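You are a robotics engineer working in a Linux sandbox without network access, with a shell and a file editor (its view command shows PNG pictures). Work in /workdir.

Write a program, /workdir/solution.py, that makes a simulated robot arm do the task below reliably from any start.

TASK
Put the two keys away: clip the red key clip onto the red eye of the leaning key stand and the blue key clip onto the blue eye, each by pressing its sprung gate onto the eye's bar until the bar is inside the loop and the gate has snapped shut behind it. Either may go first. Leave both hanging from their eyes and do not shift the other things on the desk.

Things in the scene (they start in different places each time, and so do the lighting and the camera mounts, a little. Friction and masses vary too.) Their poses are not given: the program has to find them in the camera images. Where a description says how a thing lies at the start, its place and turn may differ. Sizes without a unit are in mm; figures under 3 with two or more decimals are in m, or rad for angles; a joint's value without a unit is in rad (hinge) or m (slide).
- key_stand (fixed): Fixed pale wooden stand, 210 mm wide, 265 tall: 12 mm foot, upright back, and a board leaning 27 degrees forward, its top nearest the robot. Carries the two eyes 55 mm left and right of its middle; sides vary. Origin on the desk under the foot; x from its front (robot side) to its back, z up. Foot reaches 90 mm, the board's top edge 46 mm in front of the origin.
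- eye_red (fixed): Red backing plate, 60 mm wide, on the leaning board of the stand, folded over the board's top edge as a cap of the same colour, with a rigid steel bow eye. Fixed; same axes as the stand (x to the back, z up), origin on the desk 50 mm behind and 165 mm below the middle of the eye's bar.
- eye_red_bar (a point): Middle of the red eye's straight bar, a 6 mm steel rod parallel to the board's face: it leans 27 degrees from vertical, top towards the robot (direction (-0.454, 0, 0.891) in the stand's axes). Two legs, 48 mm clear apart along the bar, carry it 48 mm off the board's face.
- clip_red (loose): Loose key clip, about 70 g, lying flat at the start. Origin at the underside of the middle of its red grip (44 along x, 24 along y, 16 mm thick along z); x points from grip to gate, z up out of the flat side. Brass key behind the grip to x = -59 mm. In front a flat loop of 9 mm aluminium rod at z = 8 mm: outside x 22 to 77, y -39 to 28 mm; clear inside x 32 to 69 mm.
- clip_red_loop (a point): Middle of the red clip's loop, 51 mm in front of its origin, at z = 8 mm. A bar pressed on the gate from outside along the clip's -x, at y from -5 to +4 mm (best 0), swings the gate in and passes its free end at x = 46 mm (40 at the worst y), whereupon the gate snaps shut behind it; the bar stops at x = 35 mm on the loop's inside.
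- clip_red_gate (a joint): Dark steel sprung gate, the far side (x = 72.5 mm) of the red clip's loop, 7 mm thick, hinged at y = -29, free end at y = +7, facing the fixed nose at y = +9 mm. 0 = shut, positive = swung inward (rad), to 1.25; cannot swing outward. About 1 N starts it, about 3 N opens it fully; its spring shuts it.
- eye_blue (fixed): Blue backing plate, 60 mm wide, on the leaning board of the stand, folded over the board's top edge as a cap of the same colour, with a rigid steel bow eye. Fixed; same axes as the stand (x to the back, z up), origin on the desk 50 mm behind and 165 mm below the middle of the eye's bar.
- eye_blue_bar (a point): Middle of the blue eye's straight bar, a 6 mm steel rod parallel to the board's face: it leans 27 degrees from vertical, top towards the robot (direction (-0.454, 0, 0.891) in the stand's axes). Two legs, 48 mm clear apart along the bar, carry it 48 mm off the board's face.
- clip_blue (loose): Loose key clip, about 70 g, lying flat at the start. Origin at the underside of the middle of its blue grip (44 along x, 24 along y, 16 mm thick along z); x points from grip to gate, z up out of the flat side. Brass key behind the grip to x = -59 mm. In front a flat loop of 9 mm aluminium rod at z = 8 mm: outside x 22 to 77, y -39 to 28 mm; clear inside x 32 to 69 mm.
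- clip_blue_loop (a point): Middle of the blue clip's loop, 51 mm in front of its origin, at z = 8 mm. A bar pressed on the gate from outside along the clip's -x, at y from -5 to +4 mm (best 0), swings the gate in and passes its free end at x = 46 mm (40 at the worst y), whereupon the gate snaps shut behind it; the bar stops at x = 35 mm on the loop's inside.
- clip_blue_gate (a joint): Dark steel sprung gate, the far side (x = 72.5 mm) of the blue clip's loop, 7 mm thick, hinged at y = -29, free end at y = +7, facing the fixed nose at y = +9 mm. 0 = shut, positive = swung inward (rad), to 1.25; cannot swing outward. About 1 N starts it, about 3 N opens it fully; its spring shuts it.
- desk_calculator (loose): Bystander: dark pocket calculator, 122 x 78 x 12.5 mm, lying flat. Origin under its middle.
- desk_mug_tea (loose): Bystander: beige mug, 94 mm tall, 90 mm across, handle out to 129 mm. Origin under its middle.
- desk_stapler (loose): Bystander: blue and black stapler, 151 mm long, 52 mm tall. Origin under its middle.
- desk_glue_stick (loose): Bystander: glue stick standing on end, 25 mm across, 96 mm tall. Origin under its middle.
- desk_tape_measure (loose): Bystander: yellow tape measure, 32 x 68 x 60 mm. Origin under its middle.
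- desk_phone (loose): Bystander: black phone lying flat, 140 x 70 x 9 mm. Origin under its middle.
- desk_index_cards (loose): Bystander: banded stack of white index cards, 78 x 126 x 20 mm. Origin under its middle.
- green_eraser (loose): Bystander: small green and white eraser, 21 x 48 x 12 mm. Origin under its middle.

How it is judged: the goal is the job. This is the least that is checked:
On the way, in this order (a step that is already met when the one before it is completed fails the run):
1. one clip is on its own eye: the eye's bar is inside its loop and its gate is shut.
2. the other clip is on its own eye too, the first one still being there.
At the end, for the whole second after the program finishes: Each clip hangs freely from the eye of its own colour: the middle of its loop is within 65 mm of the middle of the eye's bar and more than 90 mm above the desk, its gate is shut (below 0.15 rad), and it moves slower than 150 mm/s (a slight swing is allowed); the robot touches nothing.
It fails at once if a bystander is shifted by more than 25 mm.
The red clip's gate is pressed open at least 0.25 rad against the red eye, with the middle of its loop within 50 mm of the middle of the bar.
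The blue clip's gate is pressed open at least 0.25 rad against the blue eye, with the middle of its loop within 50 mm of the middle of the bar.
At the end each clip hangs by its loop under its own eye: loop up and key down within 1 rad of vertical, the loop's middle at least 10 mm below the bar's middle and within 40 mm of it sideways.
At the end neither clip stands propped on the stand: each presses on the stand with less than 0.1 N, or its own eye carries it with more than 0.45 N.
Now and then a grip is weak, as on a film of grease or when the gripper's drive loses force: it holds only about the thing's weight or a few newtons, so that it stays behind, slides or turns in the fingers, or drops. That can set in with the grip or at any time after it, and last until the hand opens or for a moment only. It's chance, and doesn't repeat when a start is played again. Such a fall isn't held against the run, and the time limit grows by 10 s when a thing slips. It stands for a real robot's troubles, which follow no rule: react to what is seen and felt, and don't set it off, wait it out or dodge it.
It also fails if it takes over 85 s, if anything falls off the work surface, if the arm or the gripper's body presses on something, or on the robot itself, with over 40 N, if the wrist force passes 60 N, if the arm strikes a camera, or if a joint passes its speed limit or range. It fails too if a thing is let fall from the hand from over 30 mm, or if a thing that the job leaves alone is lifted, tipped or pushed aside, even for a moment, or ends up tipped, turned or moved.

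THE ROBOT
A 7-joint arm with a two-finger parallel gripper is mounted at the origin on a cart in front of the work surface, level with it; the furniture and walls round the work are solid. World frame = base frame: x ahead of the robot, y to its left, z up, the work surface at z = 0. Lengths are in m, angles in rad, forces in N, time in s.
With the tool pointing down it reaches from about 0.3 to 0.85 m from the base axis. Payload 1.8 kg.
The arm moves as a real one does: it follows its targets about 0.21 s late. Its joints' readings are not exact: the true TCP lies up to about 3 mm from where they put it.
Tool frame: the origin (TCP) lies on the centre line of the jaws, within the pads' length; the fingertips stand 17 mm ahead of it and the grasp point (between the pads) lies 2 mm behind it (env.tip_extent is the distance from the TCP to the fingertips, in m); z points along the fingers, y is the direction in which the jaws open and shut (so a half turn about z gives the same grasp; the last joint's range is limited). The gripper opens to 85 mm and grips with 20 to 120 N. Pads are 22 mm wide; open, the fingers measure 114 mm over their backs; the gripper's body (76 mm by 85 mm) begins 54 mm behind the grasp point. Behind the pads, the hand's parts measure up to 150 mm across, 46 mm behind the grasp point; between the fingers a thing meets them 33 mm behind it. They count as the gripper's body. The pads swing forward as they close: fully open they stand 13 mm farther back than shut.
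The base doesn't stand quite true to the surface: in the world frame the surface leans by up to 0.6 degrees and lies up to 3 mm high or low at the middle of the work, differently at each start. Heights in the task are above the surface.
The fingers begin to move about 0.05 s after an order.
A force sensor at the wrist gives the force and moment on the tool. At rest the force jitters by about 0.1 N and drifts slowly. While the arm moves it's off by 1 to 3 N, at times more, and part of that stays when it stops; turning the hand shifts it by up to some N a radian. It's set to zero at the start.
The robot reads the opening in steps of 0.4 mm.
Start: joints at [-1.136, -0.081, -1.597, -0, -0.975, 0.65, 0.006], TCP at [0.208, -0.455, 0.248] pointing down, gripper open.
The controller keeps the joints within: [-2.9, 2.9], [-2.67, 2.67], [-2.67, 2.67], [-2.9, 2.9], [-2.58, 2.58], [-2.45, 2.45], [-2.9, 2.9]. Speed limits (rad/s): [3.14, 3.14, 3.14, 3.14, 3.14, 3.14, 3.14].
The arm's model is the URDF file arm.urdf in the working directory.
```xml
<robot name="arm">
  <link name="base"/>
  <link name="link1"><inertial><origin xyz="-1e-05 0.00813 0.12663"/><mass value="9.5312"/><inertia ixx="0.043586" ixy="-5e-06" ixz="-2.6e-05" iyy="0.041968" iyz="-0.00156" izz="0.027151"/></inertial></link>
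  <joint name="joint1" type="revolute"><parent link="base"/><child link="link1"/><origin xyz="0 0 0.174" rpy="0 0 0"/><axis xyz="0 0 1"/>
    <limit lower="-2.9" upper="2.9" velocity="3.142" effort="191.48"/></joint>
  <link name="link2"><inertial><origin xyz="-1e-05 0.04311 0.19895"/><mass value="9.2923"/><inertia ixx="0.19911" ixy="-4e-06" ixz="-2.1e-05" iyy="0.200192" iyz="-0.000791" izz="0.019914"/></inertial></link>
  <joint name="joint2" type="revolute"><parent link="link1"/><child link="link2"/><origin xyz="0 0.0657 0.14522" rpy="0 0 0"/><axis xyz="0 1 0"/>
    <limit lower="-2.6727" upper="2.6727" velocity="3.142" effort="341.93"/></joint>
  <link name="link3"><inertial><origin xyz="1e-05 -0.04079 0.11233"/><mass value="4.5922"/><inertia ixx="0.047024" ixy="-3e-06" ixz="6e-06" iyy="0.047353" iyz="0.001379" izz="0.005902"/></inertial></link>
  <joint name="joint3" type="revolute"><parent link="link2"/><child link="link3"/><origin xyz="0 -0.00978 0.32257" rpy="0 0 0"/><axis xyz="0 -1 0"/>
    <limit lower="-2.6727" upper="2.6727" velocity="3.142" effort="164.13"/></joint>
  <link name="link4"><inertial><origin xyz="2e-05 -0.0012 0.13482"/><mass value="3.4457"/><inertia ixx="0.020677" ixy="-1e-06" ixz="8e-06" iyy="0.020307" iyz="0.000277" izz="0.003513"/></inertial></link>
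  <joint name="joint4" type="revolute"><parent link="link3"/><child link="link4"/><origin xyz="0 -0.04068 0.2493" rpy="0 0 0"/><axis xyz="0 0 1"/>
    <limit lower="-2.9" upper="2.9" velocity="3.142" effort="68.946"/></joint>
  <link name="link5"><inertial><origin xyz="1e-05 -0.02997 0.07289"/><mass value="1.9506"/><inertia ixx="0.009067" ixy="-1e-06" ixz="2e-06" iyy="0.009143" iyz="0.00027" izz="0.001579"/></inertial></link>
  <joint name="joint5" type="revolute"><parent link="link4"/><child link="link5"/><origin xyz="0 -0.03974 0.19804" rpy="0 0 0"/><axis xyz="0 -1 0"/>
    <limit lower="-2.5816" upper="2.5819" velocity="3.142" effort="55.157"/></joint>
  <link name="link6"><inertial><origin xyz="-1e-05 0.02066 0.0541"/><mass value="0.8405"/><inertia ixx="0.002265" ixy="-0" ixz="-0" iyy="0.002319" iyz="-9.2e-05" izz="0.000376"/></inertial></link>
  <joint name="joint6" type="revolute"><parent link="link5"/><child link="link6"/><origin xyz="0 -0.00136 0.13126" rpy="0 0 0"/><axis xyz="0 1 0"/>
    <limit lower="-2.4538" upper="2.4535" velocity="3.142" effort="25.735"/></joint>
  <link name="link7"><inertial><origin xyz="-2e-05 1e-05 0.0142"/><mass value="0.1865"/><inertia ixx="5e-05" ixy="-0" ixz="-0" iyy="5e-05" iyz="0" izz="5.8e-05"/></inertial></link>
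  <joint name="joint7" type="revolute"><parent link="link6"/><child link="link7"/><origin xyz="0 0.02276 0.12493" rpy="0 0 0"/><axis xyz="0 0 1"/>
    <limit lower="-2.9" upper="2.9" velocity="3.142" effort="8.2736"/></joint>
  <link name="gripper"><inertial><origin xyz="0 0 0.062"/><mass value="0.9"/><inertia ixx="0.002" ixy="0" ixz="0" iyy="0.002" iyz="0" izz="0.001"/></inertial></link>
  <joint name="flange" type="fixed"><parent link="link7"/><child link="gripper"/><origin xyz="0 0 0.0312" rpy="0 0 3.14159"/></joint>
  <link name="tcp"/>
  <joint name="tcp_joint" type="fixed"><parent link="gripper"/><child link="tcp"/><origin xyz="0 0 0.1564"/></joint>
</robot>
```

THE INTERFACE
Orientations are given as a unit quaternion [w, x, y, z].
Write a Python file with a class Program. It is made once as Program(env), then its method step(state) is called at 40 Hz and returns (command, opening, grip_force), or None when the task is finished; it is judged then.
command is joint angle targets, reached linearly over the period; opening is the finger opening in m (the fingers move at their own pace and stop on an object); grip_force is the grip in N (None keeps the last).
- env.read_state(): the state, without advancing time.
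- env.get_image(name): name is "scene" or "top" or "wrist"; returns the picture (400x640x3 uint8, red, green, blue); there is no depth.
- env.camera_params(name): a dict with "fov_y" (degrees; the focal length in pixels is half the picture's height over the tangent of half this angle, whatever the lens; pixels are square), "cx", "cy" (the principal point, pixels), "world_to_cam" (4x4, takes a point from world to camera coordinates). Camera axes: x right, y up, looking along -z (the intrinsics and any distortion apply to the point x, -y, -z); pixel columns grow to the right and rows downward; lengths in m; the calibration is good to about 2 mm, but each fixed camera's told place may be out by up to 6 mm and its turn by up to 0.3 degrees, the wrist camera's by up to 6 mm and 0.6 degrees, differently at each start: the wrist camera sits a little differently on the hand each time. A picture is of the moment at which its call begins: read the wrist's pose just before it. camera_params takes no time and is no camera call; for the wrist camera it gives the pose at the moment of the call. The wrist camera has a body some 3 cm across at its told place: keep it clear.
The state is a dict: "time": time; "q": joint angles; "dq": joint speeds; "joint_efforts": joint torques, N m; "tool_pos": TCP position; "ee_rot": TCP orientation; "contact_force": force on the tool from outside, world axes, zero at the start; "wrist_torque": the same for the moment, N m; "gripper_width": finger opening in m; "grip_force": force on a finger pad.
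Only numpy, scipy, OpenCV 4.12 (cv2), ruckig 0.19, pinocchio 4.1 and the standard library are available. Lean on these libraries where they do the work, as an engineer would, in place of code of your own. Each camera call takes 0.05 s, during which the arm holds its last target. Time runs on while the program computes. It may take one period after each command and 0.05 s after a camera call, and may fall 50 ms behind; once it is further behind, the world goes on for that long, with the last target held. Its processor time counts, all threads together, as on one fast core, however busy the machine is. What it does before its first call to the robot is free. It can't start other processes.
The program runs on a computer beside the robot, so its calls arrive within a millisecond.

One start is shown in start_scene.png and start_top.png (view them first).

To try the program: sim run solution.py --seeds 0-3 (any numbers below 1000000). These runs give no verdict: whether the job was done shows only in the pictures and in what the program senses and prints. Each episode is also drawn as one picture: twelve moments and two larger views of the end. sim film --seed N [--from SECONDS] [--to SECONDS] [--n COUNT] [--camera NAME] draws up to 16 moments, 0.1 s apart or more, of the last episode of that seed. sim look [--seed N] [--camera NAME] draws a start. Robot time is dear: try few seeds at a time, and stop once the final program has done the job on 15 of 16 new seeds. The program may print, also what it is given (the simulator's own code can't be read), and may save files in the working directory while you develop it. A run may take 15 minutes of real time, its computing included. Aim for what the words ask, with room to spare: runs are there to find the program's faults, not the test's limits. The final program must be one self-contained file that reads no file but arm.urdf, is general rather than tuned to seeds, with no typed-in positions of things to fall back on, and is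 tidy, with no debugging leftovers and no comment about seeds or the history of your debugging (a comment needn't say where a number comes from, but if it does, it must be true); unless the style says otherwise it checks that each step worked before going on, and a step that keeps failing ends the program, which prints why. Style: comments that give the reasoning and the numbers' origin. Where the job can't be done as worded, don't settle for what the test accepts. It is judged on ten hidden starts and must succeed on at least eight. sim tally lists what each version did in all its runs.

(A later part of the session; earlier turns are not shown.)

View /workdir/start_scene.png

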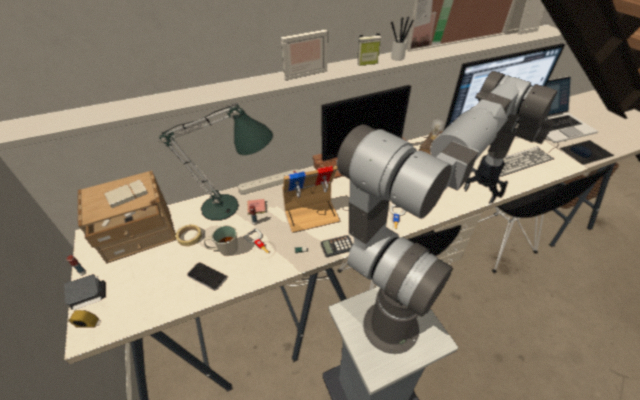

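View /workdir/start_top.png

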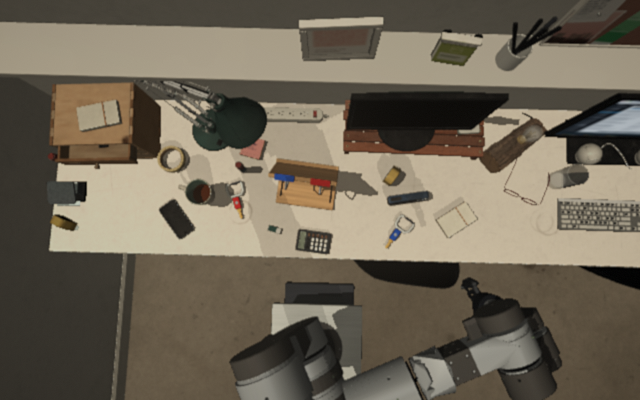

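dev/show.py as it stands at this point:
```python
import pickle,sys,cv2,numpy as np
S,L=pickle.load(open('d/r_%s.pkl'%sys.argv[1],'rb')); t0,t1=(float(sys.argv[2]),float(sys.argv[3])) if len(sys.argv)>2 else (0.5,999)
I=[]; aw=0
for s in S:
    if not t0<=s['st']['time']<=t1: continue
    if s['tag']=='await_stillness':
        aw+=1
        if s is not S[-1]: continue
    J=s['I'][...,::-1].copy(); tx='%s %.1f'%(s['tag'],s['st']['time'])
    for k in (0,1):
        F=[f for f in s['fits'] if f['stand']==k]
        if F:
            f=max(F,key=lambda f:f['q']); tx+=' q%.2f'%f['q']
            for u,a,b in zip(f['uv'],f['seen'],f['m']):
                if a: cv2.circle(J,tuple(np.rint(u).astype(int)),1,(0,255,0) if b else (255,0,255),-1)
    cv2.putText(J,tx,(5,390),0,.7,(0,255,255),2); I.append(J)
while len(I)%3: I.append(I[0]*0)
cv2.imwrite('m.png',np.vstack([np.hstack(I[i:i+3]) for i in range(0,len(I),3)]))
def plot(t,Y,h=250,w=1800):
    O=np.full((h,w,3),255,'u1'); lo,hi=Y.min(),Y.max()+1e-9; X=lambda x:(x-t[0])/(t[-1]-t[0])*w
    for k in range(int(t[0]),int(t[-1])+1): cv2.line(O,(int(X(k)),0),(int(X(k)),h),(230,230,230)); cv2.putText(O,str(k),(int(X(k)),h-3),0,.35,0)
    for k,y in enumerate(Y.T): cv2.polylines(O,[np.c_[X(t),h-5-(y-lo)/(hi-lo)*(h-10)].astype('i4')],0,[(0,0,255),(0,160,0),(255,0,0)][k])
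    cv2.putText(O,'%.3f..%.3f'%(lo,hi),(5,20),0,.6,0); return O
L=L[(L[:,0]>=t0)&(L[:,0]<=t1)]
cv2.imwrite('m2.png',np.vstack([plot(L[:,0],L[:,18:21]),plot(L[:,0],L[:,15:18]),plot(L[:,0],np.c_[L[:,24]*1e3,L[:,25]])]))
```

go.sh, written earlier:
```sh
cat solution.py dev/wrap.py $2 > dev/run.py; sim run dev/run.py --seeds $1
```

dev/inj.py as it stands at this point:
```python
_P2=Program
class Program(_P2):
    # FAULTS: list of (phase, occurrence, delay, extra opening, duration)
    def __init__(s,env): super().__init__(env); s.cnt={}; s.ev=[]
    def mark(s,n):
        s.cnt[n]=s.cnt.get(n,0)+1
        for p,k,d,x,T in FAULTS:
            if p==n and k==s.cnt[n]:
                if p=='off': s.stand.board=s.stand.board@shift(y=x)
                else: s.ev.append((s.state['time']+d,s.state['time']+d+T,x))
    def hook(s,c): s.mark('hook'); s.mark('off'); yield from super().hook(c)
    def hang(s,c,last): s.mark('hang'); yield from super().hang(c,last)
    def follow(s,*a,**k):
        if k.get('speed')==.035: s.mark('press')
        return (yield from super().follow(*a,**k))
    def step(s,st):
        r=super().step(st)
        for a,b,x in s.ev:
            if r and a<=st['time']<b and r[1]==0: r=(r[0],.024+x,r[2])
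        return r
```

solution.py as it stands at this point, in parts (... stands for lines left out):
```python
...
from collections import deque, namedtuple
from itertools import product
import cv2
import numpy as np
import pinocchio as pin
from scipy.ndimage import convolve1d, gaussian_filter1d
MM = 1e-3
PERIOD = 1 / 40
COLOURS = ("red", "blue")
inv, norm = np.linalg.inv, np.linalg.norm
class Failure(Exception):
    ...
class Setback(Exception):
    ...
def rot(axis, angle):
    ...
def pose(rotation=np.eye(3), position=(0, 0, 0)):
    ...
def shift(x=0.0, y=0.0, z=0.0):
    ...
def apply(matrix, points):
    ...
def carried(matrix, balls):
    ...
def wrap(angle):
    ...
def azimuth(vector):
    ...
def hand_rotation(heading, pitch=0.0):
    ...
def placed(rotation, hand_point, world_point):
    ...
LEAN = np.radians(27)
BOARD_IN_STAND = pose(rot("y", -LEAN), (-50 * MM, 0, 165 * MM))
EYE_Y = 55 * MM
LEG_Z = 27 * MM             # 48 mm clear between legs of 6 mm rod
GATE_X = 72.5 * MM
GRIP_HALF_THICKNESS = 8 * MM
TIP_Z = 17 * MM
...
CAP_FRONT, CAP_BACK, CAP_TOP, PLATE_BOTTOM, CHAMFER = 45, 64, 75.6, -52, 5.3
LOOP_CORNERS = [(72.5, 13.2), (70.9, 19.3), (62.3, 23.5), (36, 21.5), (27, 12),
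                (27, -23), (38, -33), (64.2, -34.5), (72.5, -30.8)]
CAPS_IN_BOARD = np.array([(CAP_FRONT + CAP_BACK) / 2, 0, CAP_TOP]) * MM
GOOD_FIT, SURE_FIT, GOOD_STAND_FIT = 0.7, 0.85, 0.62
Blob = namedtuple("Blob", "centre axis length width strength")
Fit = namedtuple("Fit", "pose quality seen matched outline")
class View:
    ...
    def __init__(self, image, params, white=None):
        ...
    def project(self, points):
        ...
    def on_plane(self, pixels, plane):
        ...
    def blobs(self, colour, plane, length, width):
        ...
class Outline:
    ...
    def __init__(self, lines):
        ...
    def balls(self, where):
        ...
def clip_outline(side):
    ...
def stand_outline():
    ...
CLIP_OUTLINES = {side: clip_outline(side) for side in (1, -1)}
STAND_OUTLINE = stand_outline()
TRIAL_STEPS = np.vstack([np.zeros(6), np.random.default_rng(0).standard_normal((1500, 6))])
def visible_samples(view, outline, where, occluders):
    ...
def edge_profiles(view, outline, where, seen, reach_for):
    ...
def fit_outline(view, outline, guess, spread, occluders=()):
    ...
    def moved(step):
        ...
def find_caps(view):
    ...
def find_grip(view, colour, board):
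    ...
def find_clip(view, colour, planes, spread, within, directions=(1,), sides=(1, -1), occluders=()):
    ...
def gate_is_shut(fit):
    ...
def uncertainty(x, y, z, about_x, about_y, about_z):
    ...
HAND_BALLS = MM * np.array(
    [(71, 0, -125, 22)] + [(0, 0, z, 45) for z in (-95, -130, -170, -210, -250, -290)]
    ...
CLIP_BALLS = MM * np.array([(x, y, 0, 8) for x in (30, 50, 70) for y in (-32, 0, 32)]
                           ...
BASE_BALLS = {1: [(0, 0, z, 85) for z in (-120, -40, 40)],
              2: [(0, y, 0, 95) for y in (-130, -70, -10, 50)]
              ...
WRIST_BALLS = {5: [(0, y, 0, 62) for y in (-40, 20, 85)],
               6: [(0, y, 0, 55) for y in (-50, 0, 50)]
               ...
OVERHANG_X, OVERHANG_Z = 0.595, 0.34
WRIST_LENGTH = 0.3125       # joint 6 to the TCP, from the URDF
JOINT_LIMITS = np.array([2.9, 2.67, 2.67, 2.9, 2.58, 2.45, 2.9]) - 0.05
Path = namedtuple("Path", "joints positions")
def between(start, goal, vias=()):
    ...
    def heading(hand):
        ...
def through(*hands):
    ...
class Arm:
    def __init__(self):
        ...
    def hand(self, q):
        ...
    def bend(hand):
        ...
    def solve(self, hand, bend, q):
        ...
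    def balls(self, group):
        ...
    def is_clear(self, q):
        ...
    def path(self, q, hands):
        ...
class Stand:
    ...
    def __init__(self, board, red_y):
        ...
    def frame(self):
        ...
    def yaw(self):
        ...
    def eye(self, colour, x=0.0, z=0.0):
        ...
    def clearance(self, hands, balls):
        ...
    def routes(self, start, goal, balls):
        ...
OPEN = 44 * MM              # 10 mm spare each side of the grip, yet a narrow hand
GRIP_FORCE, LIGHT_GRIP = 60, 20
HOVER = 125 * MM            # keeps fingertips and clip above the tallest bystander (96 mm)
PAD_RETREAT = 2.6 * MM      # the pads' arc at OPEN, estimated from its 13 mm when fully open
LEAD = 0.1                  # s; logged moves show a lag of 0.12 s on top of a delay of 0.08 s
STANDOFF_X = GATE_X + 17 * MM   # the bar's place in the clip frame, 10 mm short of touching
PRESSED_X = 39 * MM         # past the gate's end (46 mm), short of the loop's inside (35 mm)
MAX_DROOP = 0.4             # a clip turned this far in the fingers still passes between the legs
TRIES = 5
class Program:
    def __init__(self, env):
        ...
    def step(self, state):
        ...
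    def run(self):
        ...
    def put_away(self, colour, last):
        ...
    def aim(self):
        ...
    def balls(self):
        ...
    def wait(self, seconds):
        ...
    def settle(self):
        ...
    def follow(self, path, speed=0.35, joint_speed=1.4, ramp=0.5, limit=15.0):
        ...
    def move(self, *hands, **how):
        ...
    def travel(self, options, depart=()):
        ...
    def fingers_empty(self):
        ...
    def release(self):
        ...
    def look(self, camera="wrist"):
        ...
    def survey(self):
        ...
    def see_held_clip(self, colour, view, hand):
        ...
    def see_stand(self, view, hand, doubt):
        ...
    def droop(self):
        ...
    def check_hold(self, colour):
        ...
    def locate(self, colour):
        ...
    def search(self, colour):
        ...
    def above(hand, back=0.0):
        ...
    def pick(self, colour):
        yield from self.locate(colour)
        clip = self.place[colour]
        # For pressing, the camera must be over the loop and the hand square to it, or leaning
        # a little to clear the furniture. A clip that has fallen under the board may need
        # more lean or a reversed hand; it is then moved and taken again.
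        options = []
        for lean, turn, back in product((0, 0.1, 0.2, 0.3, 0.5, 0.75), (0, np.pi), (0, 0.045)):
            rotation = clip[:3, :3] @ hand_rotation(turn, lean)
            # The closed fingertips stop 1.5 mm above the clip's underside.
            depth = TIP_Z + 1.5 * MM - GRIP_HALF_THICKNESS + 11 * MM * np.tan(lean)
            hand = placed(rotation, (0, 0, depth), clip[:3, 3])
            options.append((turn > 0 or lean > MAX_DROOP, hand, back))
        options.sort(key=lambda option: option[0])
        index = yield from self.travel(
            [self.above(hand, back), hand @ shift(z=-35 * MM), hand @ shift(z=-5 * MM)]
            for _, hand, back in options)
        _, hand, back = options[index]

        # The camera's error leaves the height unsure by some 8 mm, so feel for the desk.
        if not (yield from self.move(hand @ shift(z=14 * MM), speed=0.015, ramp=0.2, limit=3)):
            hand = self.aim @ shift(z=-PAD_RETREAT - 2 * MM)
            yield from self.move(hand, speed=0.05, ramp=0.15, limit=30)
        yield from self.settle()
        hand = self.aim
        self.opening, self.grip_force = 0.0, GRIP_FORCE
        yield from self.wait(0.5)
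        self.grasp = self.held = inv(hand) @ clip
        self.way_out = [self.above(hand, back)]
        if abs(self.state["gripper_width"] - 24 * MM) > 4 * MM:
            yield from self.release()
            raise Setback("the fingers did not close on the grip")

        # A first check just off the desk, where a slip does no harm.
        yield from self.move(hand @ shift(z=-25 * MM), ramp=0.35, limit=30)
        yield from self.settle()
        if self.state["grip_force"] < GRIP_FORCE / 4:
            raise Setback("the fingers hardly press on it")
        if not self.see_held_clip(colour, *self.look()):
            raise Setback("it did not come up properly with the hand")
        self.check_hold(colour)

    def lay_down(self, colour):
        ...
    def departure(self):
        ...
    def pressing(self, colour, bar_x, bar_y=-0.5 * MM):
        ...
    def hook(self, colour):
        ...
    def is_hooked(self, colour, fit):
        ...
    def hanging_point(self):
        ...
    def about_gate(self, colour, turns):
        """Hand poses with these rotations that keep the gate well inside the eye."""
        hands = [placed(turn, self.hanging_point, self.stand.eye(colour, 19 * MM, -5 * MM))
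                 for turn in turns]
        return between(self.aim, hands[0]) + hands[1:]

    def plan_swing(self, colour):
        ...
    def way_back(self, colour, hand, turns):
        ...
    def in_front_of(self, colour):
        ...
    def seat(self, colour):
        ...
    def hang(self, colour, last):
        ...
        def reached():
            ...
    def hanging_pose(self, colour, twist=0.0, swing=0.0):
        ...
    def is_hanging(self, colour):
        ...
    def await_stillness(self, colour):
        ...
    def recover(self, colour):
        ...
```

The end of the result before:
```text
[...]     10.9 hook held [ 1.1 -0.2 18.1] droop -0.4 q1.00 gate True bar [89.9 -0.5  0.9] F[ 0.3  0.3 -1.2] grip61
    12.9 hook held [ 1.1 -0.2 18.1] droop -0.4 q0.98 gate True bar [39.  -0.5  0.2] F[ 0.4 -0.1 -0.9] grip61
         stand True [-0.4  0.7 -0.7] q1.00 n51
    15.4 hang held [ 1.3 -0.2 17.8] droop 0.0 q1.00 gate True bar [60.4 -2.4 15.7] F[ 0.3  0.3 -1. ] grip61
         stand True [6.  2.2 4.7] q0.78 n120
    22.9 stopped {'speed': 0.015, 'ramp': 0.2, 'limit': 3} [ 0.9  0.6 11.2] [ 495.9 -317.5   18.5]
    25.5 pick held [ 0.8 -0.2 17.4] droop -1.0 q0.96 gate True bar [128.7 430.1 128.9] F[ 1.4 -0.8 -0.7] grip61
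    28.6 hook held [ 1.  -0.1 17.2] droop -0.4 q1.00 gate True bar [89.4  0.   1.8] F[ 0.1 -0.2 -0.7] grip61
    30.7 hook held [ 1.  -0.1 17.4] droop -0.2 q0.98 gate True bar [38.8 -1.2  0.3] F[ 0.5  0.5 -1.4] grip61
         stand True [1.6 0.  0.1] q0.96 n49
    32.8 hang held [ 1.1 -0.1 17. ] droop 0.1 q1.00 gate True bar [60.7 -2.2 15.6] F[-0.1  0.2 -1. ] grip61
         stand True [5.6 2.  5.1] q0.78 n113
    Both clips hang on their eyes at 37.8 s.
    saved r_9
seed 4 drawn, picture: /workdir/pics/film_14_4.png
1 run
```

```bash
cd /workdir; python3 - <<'E'
exec(open('dev/ed.py').read())
rep("hand @ shift(z=-5 * MM)]","hand @ shift(z=-8 * MM)]")
rep("self.stand.eye(colour, 19 * MM, -5 * MM)","self.stand.eye(colour, 22 * MM, -2 * MM)")
rep("keep the gate well inside the eye.","keep the gate in the middle of the eye.")
save()
s=open('dev/inj.py').read()
s=s.replace("    def hook(s,c): s.mark('hook'); s.mark('off'); yield from super().hook(c)","""    def hook(s,c):
        s.mark('hook'); s.mark('off')
        for p,k,d,x,T in FAULTS:
            if p=='droop' and k==s.cnt['hook']:
                g=s.grasp; h0=s.aim@shift(z=.025); yield from s.move(h0); yield from s.settle(); s.grasp=None; s.opening=OPEN; yield from s.wait(.3)
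                ctr=h0@shift(z=.011); yield from s.move(ctr@pose(rot('y',x))@shift(z=-.017)); yield from s.settle(); s.opening=0.; yield from s.wait(.5)
                yield from s.move(shift(z=.1)@s.aim,s.way_out[0]); s.grasp=g
        yield from super().hook(c)""").replace("if p==n and k==s.cnt[n]:","if p==n and k==s.cnt[n]:")
open('dev/inj.py','w').write(s)
E
t(){ (cat dev/inj.py; echo "FAULTS=$2") > dev/f.py; sh dev/go.sh $1 dev/f.py; }; t 5 "[('droop',1,0,.75,0),('off',3,0,-.007,0)]"; python3 dev/show.py 10 8 99
```

View /workdir/m.png

```text
seed 5: ran (69.78 s, 0.12 s of it while the program computed)
  peaks (forces smoothed over 0.04 s; joint_speed as a share of its limit): {'wrist_N': 11.74, 'joint_speed': 0.45}
  printed:
    7.0 stopped {'speed': 0.015, 'ramp': 0.2, 'limit': 3} [-0.4 -0.4 12.5] [433.9 367.7  17.4]
    9.4 pick held [ 0.1  1.2 15.4] droop -1.4 q0.99 gate True bar [ 186.5 -345.8  131.5] F[-0.6 -0.8 -0.9] grip61
    10.0 stopped {} [-1.3 -2.3 31.6] [431.9 365.6  22.3]
    16.9 hook held [ 3.3  1.2 16. ] droop 41.9 q0.90 gate True bar [61.9 -0.4 60.4] F[-1.3 -1.3 -1.1] grip60
    16.9 s, blue clip: it does not sit right in the fingers for pressing
    22.4 stopped {'speed': 0.05, 'ramp': 0.3, 'limit': 10} [-1.3 -3.5 10.4] [458.5 362.6  67. ]
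    26.3 stopped {'speed': 0.015, 'ramp': 0.2, 'limit': 3} [-0.9 -1.   5. ] [435.3 361.9  21. ]
    28.7 s, blue clip: the fingers hardly press on it
    32.9 stopped {'speed': 0.015, 'ramp': 0.2, 'limit': 3} [-0.  -0.8  4.4] [434.  366.7  20.5]
    35.0 pick held [ 0.1  0.9 19.6] droop -3.6 q0.88 gate True bar [ 293.4 -267.8  116.1] F[-0.6 -0.5 -1.3] grip59
    37.8 hook held [ 0.1  0.7 19.4] droop -4.0 q0.97 gate True bar [90.3 -0.3  1.1] F[-1.3 -1.1 -1.5] grip59
    39.7 hook held [ 0.1  0.6 19.5] droop -4.0 q0.94 gate True bar [39.1 -0.5  1.4] F[-1.4 -1.1 -1.3] grip59
         stand True [ 0.3  1.1 -0.2] q1.00 n51
    43.0 hang held [ 0.2  0.6 19.3] droop -4.0 q0.97 gate True bar [57.8  7.1 12.9] F[-1.1 -1.9 -2.5] grip59
         stand True [3.  5.2 6.4] q0.78 n144
    51.6 stopped {'speed': 0.015, 'ramp': 0.2, 'limit': 3} [-1.  -0.6  8.7] [ 466.4 -369.4   11.3]
    54.0 pick held [ 0.9  1.2 15.8] droop 0.1 q0.99 gate True bar [132.2 456.  135.1] F[-0.8 -0.7 -1.5] grip61
    56.8 hook held [ 0.9  1.1 15.5] droop -0.2 q1.00 gate True bar [90.  -0.7 -0.1] F[-0.9 -1.3 -1.2] grip61
    58.8 hook held [ 0.9  1.1 15.6] droop -0.1 q0.97 gate True bar [39.3 -0.5  0.3] F[-1.7 -1.3 -1.8] grip61
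         stand False [-0.3  0.4  1.5] q0.55 n49
    62.0 hang held [ 1.   1.1 15.6] droop -0.0 q0.98 gate True bar [ 57.1 -12.2  12.9] F[-1.5 -0.2 -3. ] grip61
         stand True [4.2 4.4 7.7] q0.73 n142
    Both clips hang on their eyes at 68.4 s.
    saved r_10
seed 5 drawn, picture: /workdir/pics/film_15_5.png
1 run
```

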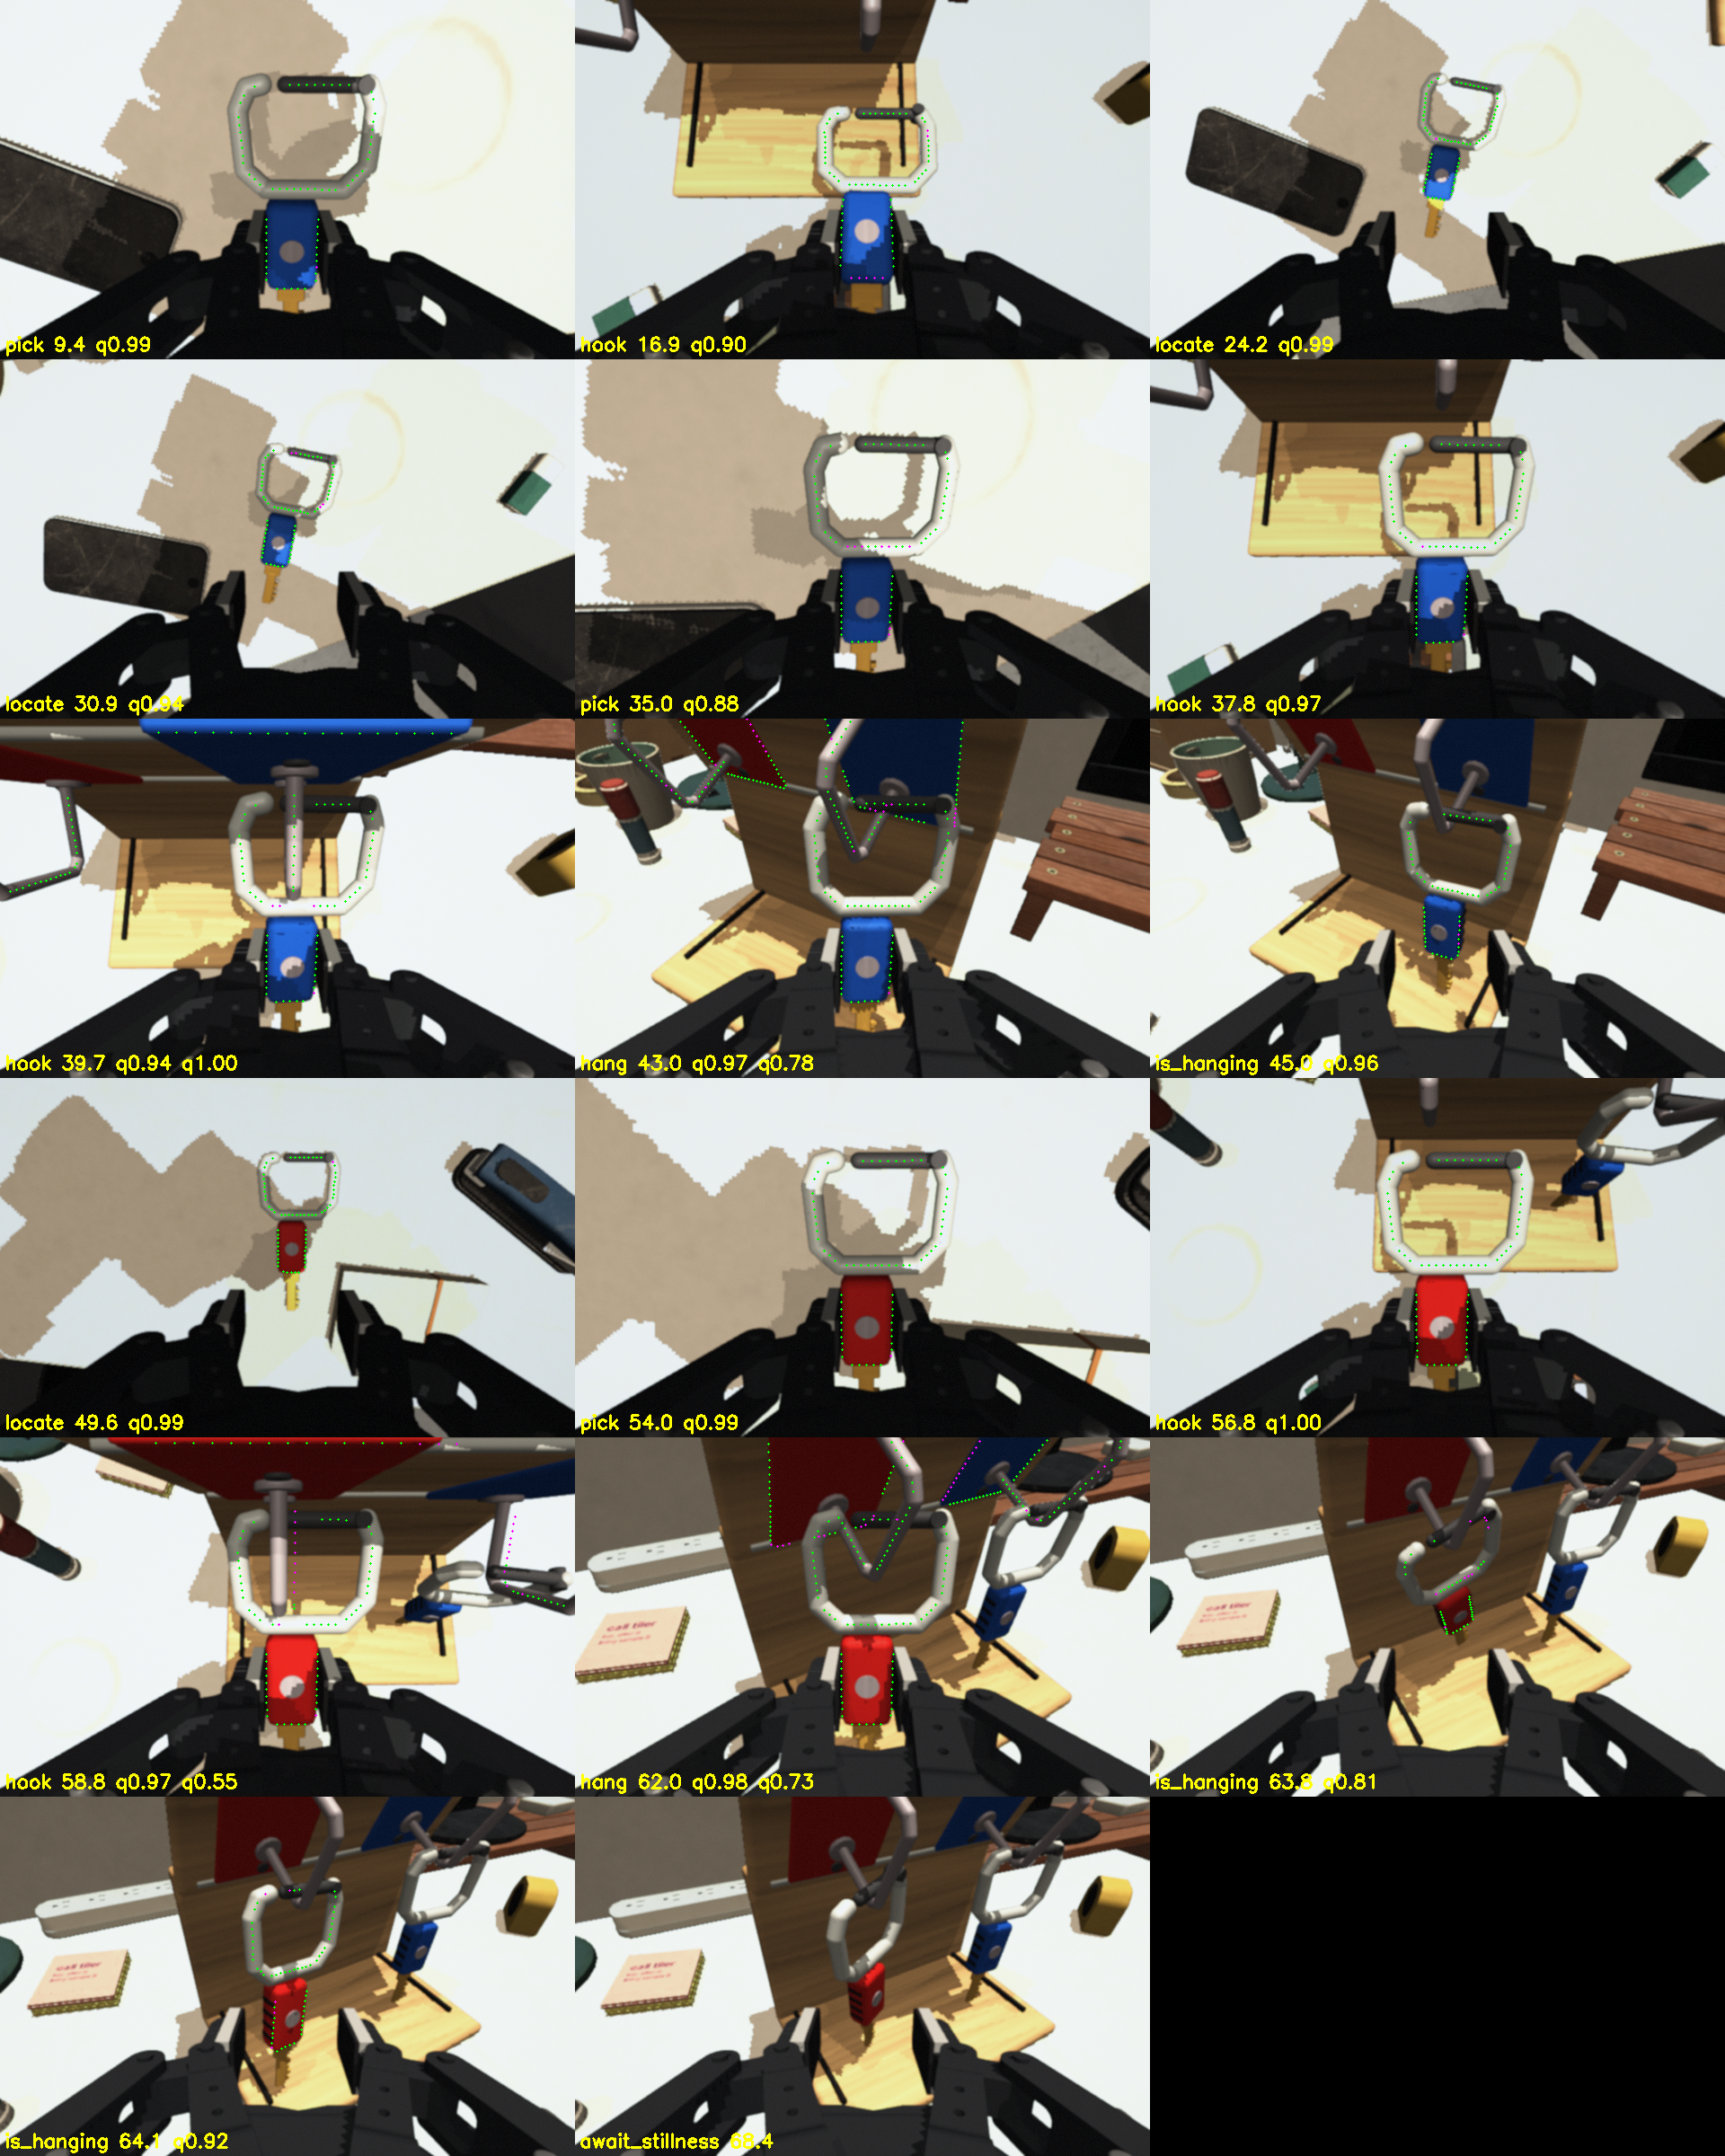

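```bash
cd /workdir; python3 dev/show.py 10 20 36; python3 - <<'E'
import pickle,numpy as np,pinocchio as pin
S,L=pickle.load(open('d/r_10.pkl','rb'))
for s in S:
    if s['tag']=='locate':
        f=max(s['fits'],key=lambda f:f['q']); print(s['st']['time'],f['pose'][:3,3]*1e3,np.degrees(f['pose'][2,:2]))
E
```

View /workdir/m2.png

```text
5.125 [432.96143498 367.90169977   4.46435023] [-0.81004921  0.35800403]
24.225 [436.33872475 364.42363678   7.00362942] [-0.27414866  8.88955653]
30.925 [431.47602155 365.32374372   4.15928978] [-4.65518827 -5.8757745 ]
49.625 [ 466.34535245 -369.17282541    0.59509453] [ 0.57860172 -0.08599544]
```

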